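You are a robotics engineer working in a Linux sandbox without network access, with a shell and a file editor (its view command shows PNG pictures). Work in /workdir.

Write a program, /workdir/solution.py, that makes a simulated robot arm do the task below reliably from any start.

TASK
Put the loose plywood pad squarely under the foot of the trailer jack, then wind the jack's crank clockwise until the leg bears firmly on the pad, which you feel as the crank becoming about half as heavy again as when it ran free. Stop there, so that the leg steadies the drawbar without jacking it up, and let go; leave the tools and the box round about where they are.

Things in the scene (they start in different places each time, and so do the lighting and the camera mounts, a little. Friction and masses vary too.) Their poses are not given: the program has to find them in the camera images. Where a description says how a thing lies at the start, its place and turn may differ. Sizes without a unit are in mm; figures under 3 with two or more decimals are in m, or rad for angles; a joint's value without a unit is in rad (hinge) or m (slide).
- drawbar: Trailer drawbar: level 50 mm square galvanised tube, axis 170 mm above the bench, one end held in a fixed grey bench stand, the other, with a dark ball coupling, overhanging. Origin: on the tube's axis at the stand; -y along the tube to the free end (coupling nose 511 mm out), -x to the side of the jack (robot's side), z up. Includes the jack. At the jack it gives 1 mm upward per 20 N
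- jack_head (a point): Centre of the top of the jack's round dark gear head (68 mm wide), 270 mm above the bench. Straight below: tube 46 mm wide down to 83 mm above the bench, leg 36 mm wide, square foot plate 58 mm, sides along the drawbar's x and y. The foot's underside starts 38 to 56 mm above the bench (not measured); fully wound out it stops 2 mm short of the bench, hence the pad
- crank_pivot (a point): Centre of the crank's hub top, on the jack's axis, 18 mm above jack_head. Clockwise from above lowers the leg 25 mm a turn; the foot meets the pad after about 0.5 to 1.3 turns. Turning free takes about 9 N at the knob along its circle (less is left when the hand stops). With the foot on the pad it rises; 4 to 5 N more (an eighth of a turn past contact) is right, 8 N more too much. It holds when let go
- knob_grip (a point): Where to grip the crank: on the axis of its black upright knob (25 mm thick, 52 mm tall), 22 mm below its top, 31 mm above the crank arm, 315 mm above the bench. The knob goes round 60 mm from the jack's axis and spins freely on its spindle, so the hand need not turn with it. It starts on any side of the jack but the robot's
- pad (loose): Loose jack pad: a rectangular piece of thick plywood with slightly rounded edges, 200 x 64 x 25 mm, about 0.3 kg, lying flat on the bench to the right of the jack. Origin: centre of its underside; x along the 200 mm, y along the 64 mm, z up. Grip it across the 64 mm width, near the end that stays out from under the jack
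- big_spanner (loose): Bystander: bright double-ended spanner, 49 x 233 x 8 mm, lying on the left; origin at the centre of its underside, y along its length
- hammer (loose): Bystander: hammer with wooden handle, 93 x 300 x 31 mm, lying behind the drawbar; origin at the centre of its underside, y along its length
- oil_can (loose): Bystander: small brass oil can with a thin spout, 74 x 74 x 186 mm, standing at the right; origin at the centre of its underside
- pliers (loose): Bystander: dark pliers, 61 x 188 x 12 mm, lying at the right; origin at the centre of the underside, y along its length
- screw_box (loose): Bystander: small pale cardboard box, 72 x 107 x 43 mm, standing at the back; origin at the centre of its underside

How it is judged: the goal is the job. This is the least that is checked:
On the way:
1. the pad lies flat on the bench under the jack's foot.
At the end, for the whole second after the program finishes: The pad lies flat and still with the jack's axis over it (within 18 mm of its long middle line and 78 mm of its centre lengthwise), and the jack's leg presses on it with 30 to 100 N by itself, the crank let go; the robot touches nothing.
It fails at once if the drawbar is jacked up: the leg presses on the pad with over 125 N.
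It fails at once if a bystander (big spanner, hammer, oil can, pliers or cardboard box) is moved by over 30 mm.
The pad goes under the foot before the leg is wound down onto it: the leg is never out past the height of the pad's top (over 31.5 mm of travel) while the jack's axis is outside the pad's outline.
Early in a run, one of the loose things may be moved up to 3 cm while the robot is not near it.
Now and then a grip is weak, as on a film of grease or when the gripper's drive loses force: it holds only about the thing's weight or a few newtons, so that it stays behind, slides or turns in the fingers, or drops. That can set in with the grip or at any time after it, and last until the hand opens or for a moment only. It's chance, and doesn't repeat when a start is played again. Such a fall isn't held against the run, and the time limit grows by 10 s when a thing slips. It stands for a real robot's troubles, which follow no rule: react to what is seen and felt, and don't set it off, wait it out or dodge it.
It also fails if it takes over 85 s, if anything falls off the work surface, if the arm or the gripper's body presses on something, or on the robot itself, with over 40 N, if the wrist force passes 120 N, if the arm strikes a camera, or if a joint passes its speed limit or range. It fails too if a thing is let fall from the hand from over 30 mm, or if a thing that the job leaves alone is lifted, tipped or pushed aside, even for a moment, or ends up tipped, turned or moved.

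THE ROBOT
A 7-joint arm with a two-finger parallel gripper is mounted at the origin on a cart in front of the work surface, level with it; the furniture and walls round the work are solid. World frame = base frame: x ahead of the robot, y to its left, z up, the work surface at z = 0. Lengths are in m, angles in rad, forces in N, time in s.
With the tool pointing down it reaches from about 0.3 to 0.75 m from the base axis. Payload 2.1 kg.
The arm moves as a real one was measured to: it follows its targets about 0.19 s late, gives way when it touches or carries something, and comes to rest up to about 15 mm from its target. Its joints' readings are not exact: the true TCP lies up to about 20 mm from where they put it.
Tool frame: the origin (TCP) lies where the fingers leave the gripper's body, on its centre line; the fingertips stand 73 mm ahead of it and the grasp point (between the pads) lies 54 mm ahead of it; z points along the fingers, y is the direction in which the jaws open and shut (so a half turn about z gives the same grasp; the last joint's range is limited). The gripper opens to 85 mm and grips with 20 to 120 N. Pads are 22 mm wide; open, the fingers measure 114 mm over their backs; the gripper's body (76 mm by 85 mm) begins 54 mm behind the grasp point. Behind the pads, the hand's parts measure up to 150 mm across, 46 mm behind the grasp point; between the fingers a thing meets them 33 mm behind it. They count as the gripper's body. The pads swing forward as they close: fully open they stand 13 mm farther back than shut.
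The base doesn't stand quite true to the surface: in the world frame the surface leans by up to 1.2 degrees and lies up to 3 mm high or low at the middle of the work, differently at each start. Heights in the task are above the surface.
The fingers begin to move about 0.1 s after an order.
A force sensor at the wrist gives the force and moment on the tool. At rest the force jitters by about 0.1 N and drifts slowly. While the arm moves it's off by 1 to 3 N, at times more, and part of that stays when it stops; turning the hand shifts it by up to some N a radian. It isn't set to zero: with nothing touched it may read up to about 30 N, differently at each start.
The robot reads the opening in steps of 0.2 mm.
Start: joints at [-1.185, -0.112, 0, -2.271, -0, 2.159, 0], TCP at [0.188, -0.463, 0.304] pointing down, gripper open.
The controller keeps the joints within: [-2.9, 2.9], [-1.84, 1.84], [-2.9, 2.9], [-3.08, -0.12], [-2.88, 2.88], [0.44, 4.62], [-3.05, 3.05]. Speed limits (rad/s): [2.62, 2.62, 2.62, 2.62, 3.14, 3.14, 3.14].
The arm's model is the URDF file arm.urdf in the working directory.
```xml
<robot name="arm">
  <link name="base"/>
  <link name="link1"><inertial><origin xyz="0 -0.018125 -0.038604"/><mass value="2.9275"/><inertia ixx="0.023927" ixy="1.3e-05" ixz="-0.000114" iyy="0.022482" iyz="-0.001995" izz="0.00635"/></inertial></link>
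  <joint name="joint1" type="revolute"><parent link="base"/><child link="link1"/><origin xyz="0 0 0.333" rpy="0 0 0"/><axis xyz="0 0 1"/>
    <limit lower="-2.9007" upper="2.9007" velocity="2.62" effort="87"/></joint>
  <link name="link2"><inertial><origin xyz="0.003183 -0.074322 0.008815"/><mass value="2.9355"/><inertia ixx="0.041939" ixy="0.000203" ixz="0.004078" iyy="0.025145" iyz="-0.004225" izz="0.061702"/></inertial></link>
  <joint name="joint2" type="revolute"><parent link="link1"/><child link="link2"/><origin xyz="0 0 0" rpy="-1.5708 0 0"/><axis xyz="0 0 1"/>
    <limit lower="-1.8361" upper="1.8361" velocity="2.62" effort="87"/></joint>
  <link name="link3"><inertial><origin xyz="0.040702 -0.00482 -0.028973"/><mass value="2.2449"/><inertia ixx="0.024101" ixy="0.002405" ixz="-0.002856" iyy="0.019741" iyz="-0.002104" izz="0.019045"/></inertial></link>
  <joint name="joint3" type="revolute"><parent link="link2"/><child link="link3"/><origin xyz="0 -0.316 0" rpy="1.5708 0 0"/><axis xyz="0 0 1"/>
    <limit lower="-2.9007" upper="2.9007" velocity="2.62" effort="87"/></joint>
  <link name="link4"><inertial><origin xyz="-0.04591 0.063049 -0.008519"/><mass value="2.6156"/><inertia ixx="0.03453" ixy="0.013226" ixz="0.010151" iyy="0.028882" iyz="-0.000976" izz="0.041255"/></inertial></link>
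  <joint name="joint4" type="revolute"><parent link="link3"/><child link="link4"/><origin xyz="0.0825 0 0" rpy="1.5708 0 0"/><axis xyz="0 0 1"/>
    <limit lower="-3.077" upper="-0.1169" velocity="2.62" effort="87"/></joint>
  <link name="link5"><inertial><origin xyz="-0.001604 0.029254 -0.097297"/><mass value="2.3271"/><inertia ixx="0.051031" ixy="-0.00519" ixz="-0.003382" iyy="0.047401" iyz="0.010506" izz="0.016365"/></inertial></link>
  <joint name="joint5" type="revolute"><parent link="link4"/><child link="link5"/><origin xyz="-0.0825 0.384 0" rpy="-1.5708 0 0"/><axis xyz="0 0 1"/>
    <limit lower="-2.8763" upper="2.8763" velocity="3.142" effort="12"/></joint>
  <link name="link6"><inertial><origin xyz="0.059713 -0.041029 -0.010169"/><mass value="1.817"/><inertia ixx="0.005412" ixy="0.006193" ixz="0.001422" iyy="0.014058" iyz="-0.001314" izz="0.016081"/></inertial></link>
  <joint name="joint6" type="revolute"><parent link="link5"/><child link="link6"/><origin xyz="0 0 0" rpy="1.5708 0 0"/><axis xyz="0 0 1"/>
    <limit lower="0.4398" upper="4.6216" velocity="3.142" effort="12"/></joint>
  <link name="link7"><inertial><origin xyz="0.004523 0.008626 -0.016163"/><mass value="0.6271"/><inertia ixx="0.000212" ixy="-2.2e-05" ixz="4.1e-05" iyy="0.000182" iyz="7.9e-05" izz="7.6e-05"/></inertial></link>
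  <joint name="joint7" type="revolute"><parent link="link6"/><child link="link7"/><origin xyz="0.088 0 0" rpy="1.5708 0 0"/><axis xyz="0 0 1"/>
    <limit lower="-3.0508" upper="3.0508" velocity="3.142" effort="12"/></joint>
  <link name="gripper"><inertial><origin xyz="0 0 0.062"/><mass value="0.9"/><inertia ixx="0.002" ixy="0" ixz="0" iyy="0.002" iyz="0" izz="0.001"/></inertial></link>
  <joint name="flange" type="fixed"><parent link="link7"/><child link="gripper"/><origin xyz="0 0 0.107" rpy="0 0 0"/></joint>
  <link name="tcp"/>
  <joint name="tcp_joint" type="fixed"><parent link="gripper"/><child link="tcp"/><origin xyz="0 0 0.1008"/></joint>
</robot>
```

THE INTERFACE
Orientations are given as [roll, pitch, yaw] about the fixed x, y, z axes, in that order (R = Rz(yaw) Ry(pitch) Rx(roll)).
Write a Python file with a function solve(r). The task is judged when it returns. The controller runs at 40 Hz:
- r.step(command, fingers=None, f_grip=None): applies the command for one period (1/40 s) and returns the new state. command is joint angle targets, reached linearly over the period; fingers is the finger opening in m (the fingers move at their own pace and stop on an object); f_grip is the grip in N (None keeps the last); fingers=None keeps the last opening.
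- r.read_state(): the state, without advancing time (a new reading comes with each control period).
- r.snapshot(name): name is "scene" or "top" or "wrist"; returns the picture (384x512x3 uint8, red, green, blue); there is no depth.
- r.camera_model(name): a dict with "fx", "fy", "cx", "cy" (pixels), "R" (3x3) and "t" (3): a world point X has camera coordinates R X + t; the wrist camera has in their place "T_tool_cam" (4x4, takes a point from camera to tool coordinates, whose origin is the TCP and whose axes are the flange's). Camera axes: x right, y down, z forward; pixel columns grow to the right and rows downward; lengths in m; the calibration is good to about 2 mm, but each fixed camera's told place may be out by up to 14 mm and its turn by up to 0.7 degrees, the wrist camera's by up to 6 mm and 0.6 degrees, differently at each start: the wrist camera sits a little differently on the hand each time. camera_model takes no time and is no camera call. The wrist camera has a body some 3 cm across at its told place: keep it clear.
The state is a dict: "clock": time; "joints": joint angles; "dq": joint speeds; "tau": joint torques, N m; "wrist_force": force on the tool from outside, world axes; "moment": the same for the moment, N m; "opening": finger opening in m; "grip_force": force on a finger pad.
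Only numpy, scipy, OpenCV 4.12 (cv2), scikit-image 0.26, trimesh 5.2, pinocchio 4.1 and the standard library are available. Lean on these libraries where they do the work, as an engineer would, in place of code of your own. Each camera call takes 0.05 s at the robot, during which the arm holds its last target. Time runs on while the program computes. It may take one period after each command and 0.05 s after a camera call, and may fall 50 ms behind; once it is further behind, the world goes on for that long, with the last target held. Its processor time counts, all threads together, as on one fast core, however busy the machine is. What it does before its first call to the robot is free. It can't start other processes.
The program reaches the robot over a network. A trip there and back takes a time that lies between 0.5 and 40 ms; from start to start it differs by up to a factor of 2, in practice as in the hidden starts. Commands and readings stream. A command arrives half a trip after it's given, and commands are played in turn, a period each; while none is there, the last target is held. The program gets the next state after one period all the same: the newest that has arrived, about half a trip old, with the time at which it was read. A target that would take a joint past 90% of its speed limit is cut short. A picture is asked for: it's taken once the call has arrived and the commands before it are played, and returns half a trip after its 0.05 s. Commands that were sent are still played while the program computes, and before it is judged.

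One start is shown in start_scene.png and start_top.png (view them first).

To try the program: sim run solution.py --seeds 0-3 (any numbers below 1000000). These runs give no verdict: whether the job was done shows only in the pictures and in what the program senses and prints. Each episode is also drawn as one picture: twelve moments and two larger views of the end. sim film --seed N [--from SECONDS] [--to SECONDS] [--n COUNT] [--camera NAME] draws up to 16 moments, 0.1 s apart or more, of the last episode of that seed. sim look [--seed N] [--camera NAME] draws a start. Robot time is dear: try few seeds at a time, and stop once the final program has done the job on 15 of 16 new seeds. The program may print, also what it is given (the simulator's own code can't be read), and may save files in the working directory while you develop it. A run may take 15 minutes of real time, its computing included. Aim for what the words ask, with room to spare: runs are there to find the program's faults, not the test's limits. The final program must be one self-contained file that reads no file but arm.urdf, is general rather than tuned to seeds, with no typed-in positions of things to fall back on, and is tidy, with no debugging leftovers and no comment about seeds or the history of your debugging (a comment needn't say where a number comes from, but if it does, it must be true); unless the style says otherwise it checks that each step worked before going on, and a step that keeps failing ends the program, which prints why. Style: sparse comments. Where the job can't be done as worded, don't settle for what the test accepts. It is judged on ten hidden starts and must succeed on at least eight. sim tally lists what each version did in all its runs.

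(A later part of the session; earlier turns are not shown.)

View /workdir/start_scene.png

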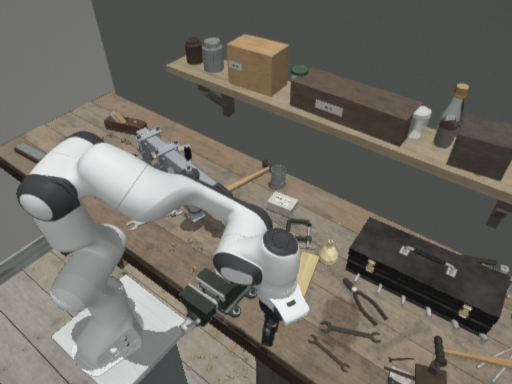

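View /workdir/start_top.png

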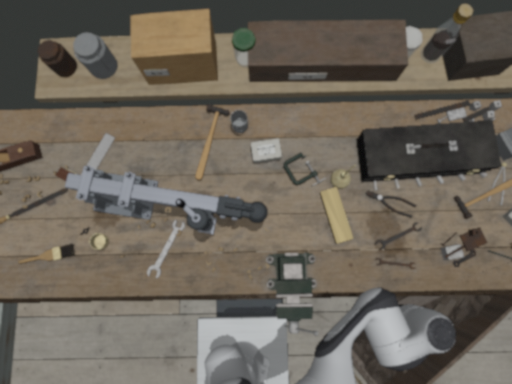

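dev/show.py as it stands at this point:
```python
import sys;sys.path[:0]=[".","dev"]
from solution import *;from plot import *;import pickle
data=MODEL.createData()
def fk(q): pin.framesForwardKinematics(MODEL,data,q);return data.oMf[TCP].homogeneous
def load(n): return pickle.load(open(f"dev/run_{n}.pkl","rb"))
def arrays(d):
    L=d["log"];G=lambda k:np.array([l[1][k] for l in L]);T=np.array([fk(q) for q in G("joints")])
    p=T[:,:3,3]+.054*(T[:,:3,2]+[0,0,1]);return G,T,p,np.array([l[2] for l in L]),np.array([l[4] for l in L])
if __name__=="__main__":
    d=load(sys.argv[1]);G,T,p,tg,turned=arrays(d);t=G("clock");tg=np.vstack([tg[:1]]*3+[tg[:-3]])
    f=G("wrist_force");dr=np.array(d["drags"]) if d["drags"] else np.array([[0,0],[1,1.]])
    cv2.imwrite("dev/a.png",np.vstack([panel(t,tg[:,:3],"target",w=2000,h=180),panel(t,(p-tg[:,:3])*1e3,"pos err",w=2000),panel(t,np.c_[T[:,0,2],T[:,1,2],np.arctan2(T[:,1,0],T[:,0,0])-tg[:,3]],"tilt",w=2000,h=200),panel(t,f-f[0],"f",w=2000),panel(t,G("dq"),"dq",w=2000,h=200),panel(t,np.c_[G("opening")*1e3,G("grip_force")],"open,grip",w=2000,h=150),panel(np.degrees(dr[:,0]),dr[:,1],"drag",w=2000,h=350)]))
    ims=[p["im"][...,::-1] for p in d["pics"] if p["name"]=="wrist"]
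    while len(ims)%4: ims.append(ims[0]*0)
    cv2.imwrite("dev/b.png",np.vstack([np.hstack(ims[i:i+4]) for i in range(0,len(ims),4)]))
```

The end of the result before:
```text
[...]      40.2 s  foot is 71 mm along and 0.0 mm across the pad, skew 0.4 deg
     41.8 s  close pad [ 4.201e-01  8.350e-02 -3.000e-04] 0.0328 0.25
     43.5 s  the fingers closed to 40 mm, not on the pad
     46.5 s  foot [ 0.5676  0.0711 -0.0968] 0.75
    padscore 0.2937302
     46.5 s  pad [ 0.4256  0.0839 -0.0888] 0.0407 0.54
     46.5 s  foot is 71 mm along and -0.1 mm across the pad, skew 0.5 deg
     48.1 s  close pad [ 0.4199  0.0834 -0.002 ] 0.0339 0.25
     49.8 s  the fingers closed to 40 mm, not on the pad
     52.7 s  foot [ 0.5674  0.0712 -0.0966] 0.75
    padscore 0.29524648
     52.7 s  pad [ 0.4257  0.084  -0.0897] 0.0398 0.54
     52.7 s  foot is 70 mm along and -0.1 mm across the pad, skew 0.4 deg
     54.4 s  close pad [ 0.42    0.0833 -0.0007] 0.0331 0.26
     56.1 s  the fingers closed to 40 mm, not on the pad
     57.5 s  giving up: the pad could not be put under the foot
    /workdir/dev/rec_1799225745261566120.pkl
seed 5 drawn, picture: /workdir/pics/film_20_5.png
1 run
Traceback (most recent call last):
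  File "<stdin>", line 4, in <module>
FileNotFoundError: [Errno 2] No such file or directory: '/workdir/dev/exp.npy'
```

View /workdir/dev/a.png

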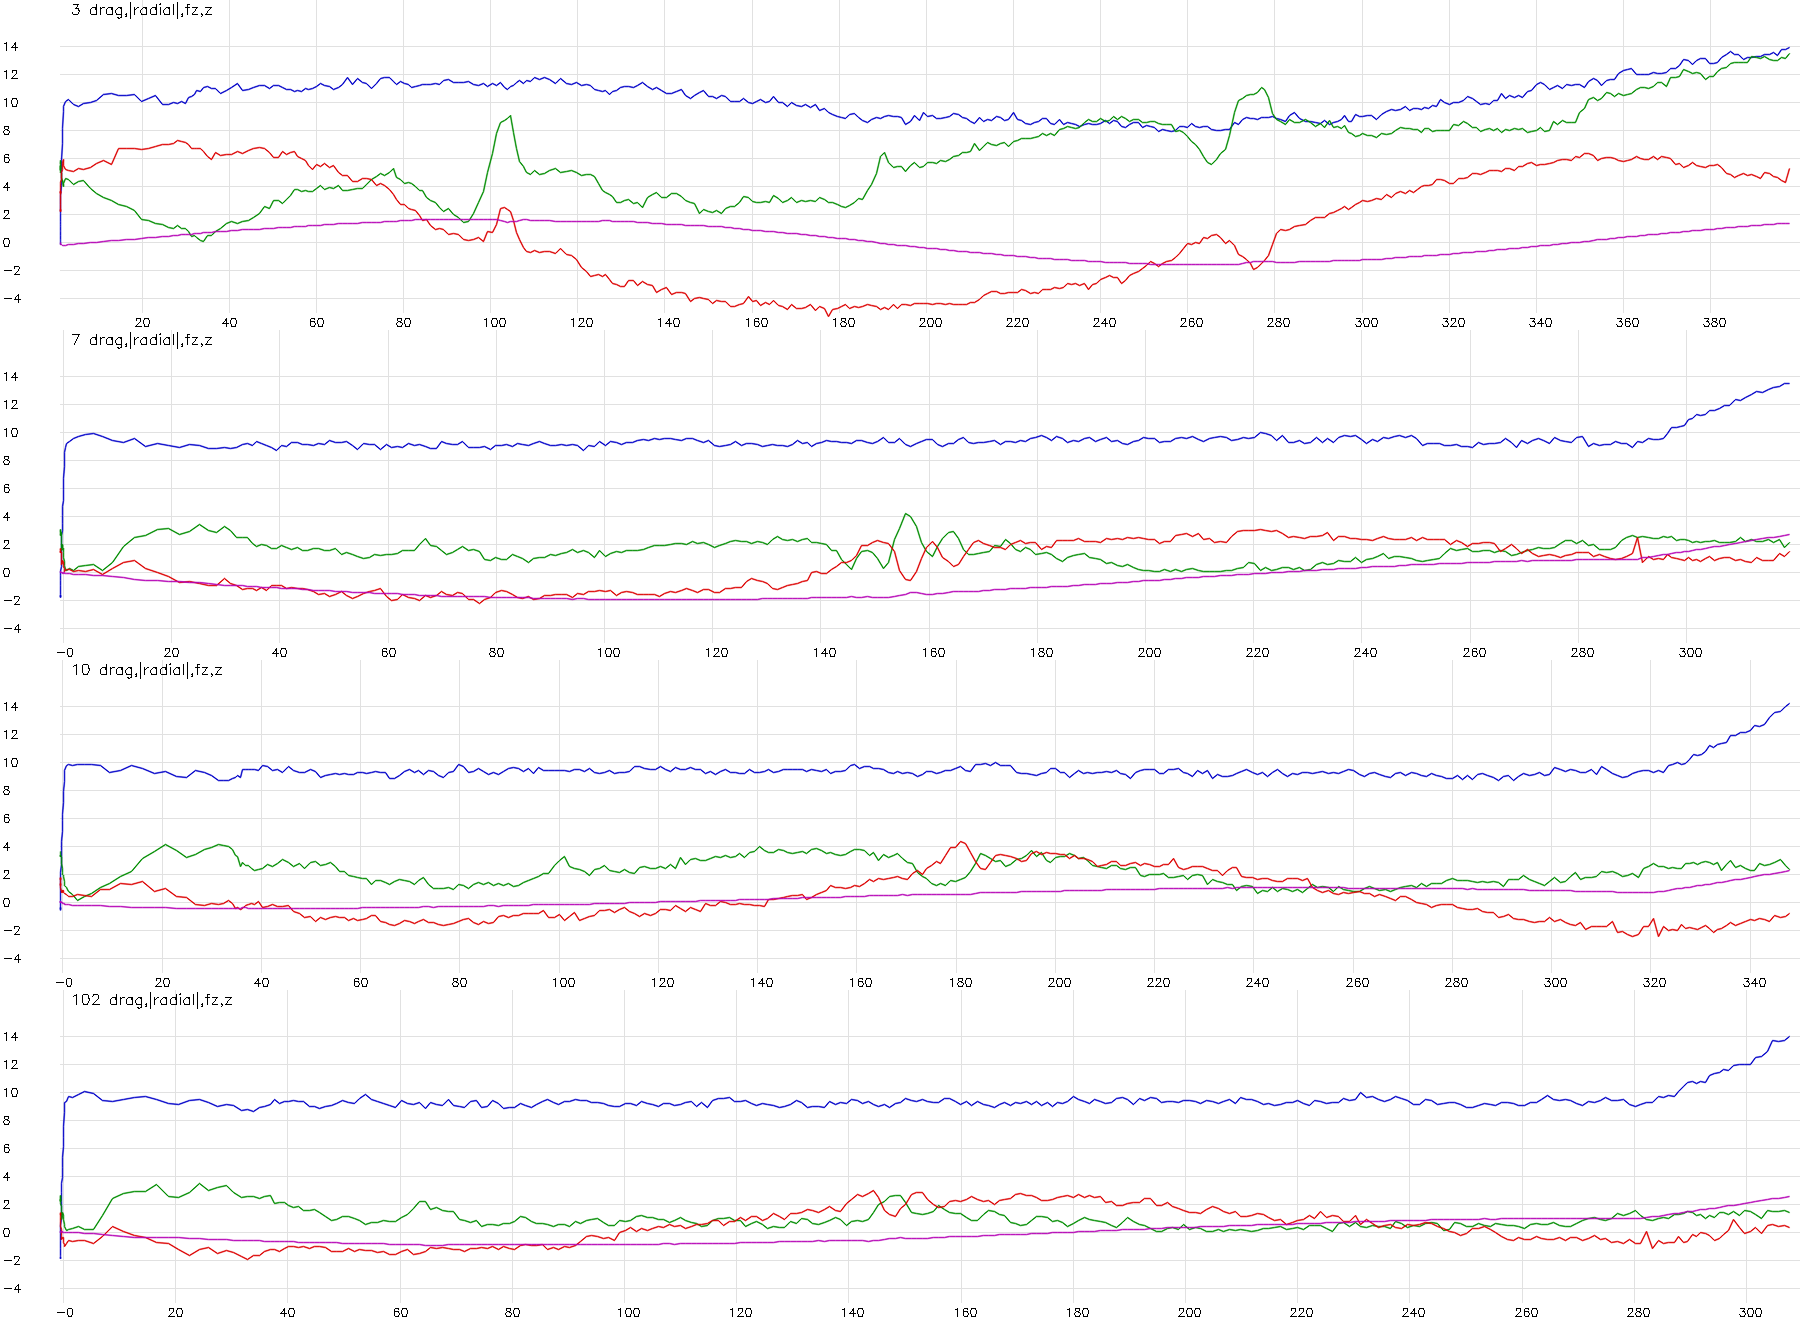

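```bash
cd /workdir; python dev/show.py 5
```

View /workdir/dev/b.png

View /workdir/dev/a.png

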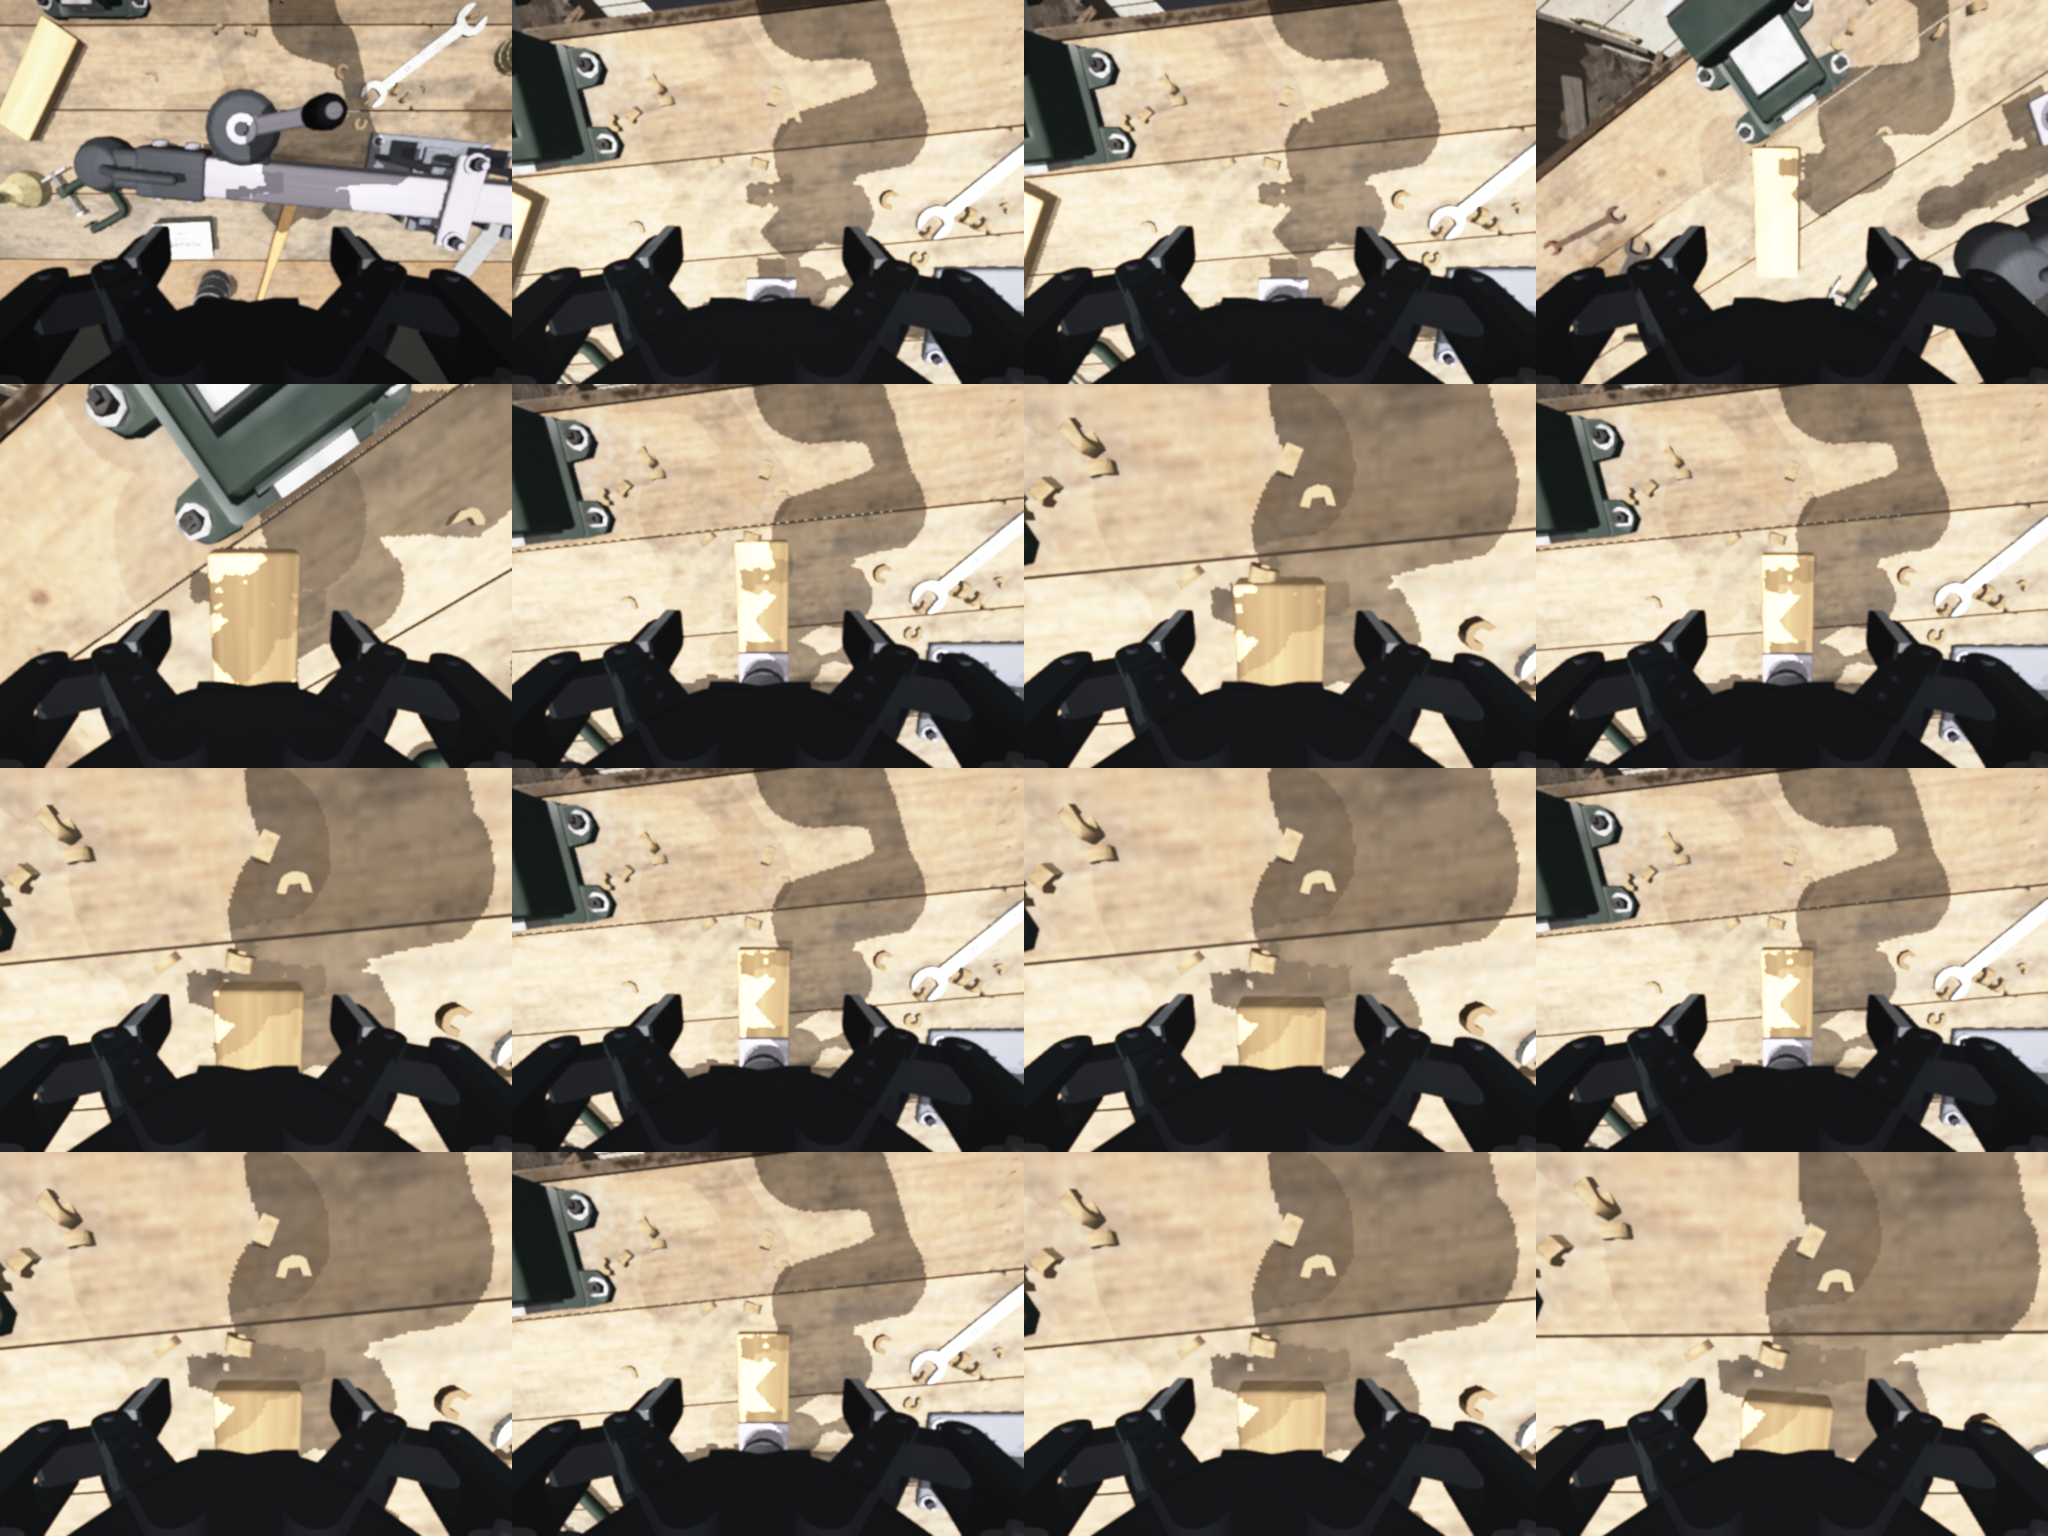

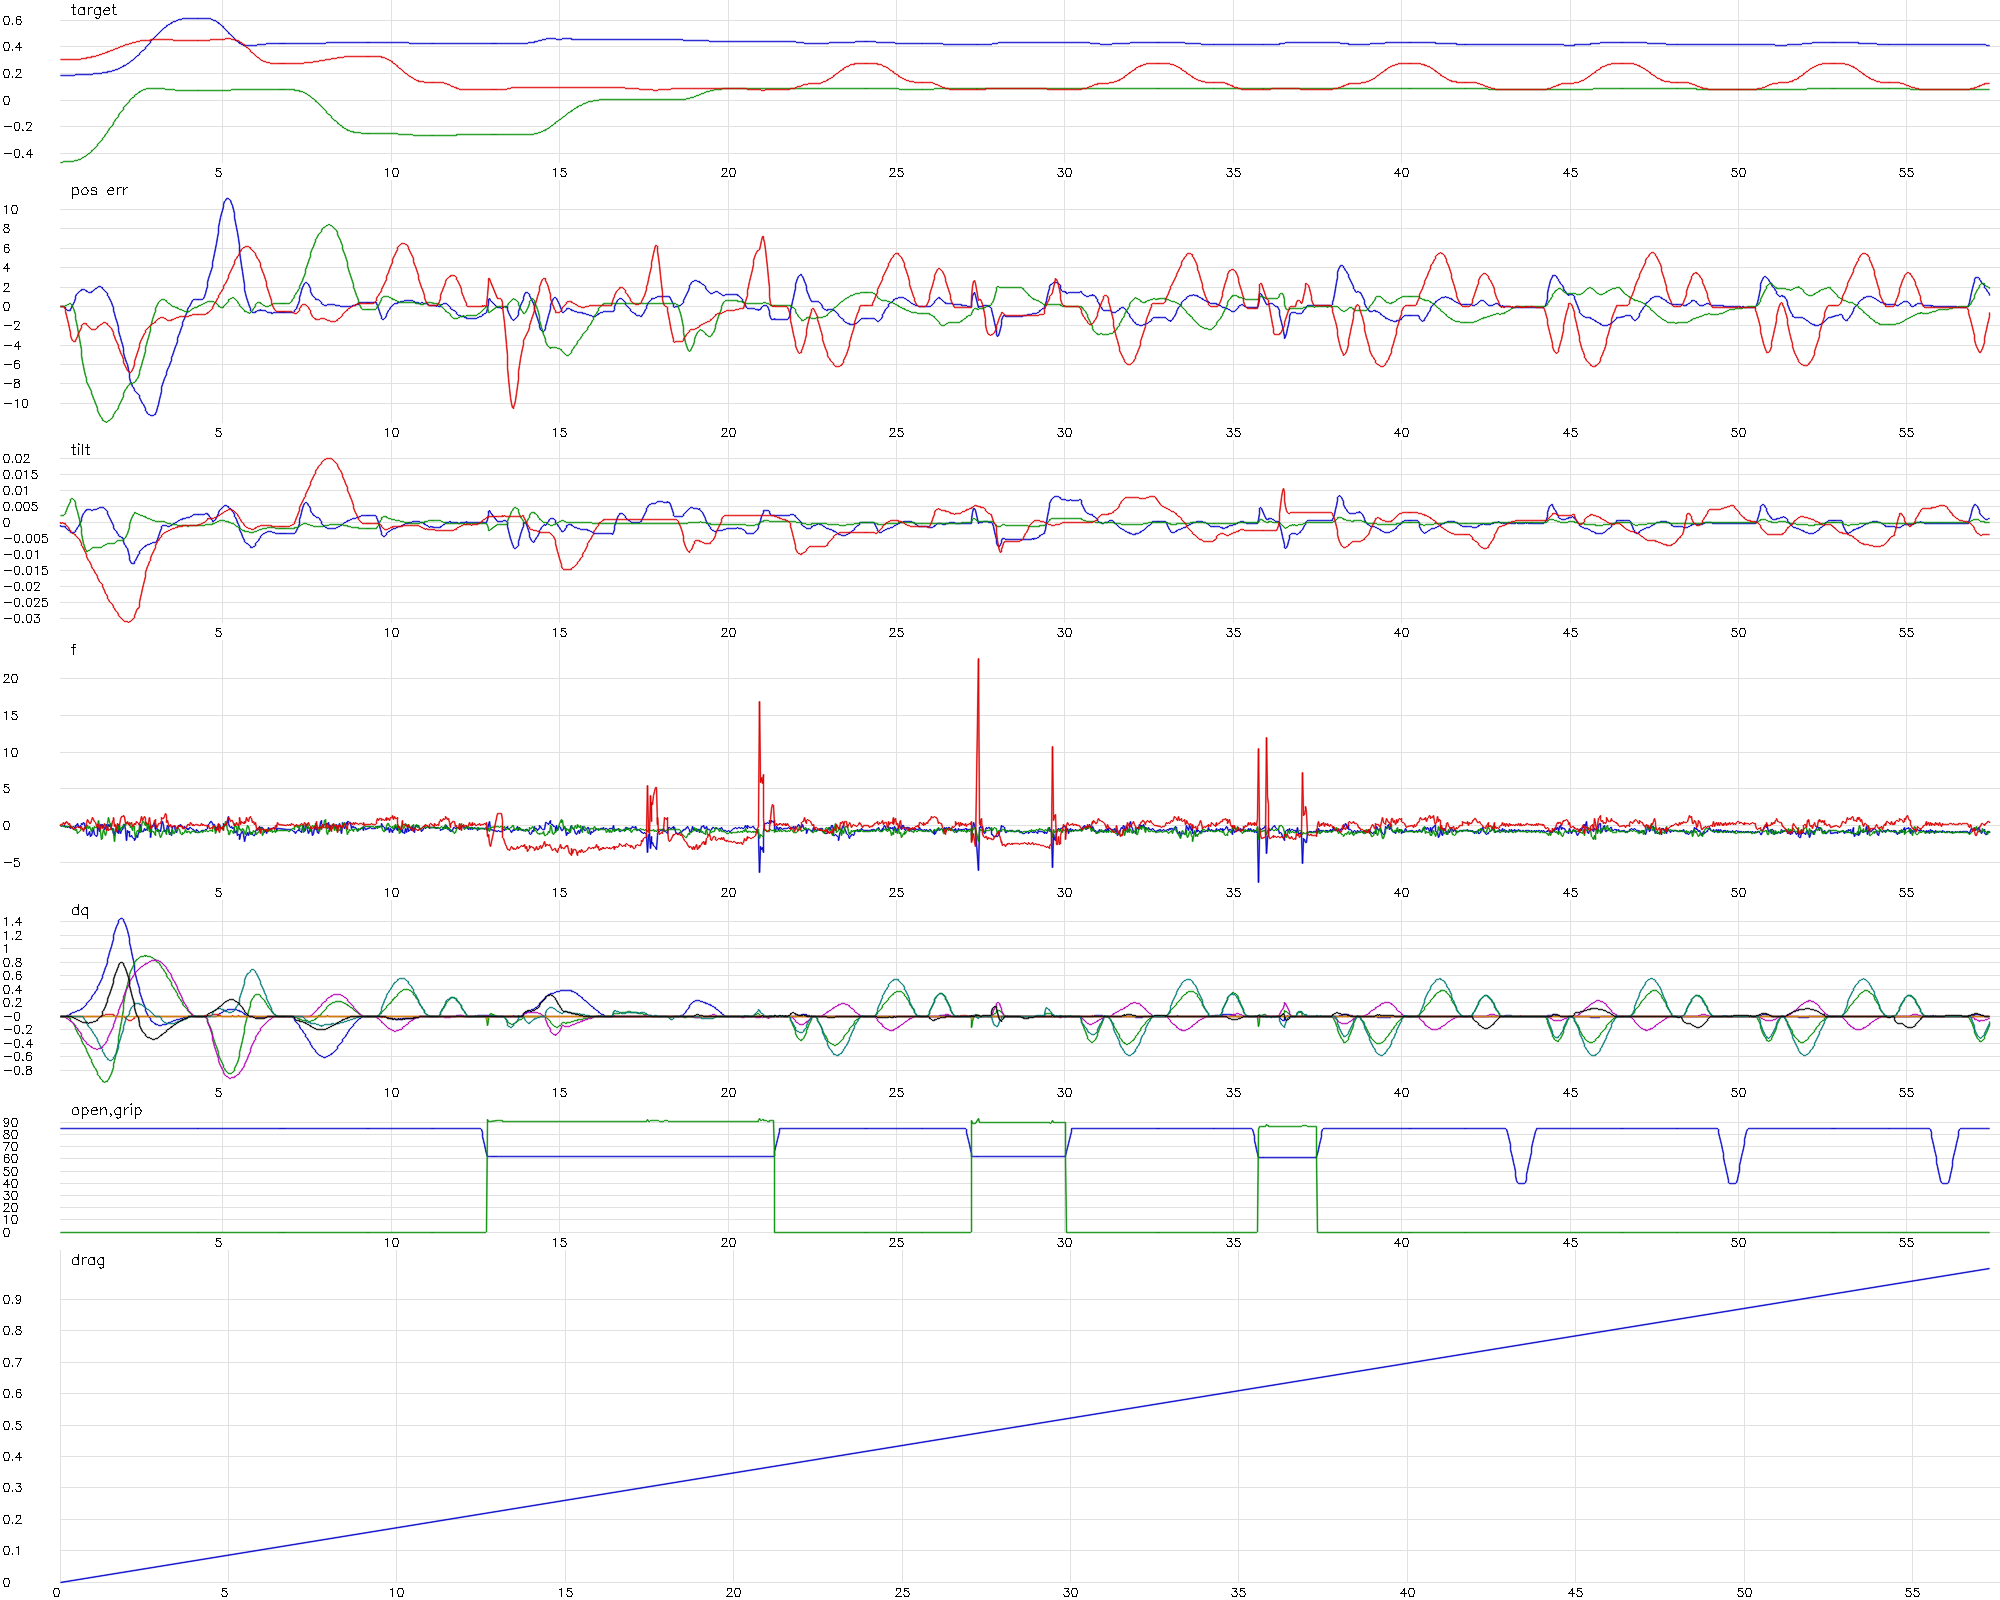

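```bash
cd /workdir; cat > dev/views.py <<'E'
import sys;sys.path[:0]=[".","dev"]
from show import *
import glob,re
def wview(d,p):
    T=fk(p["q"]);v=View(p["im"],d["ms"]["wrist"],T@p["mount"]);v.visible=finger_mask(v,T);return v,T
def padviews(ns):
    for n in ns:
        d=load(n);W=[p for p in d["pics"] if p["name"]=="wrist"];seen=False
        for i,p in enumerate(W):
            z=fk(p["q"])[2,3]
            if .31<z<.345 and fk(p["q"])[1,3]<-.08: seen=True
            if seen and z<.345: yield n,i,d,p
if __name__=="__main__":
    rows=[]
    for n,i,d,p in padviews(sys.argv[1:]):
        if n=="5" and i>9: continue
        v,T=wview(d,p);g=lambda x:cv2.cvtColor((np.clip(x,0,1)*255).astype("u1"),8)
        rows.append(np.vstack([x[120:320,195:325] for x in(p["im"][...,::-1],g(v.yellow*v.visible),g(v.steel),g(.5+np.log(v.light+.05)))]))
    while len(rows)%12: rows.append(rows[0]*0)
    cv2.imwrite("dev/a.png",cv2.resize(np.vstack([np.hstack(rows[i:i+12]) for i in range(0,len(rows),12)]),None,fx=1.2,fy=1.2))
E
python dev/views.py 5 3 7 10 102
```

View /workdir/dev/a.png

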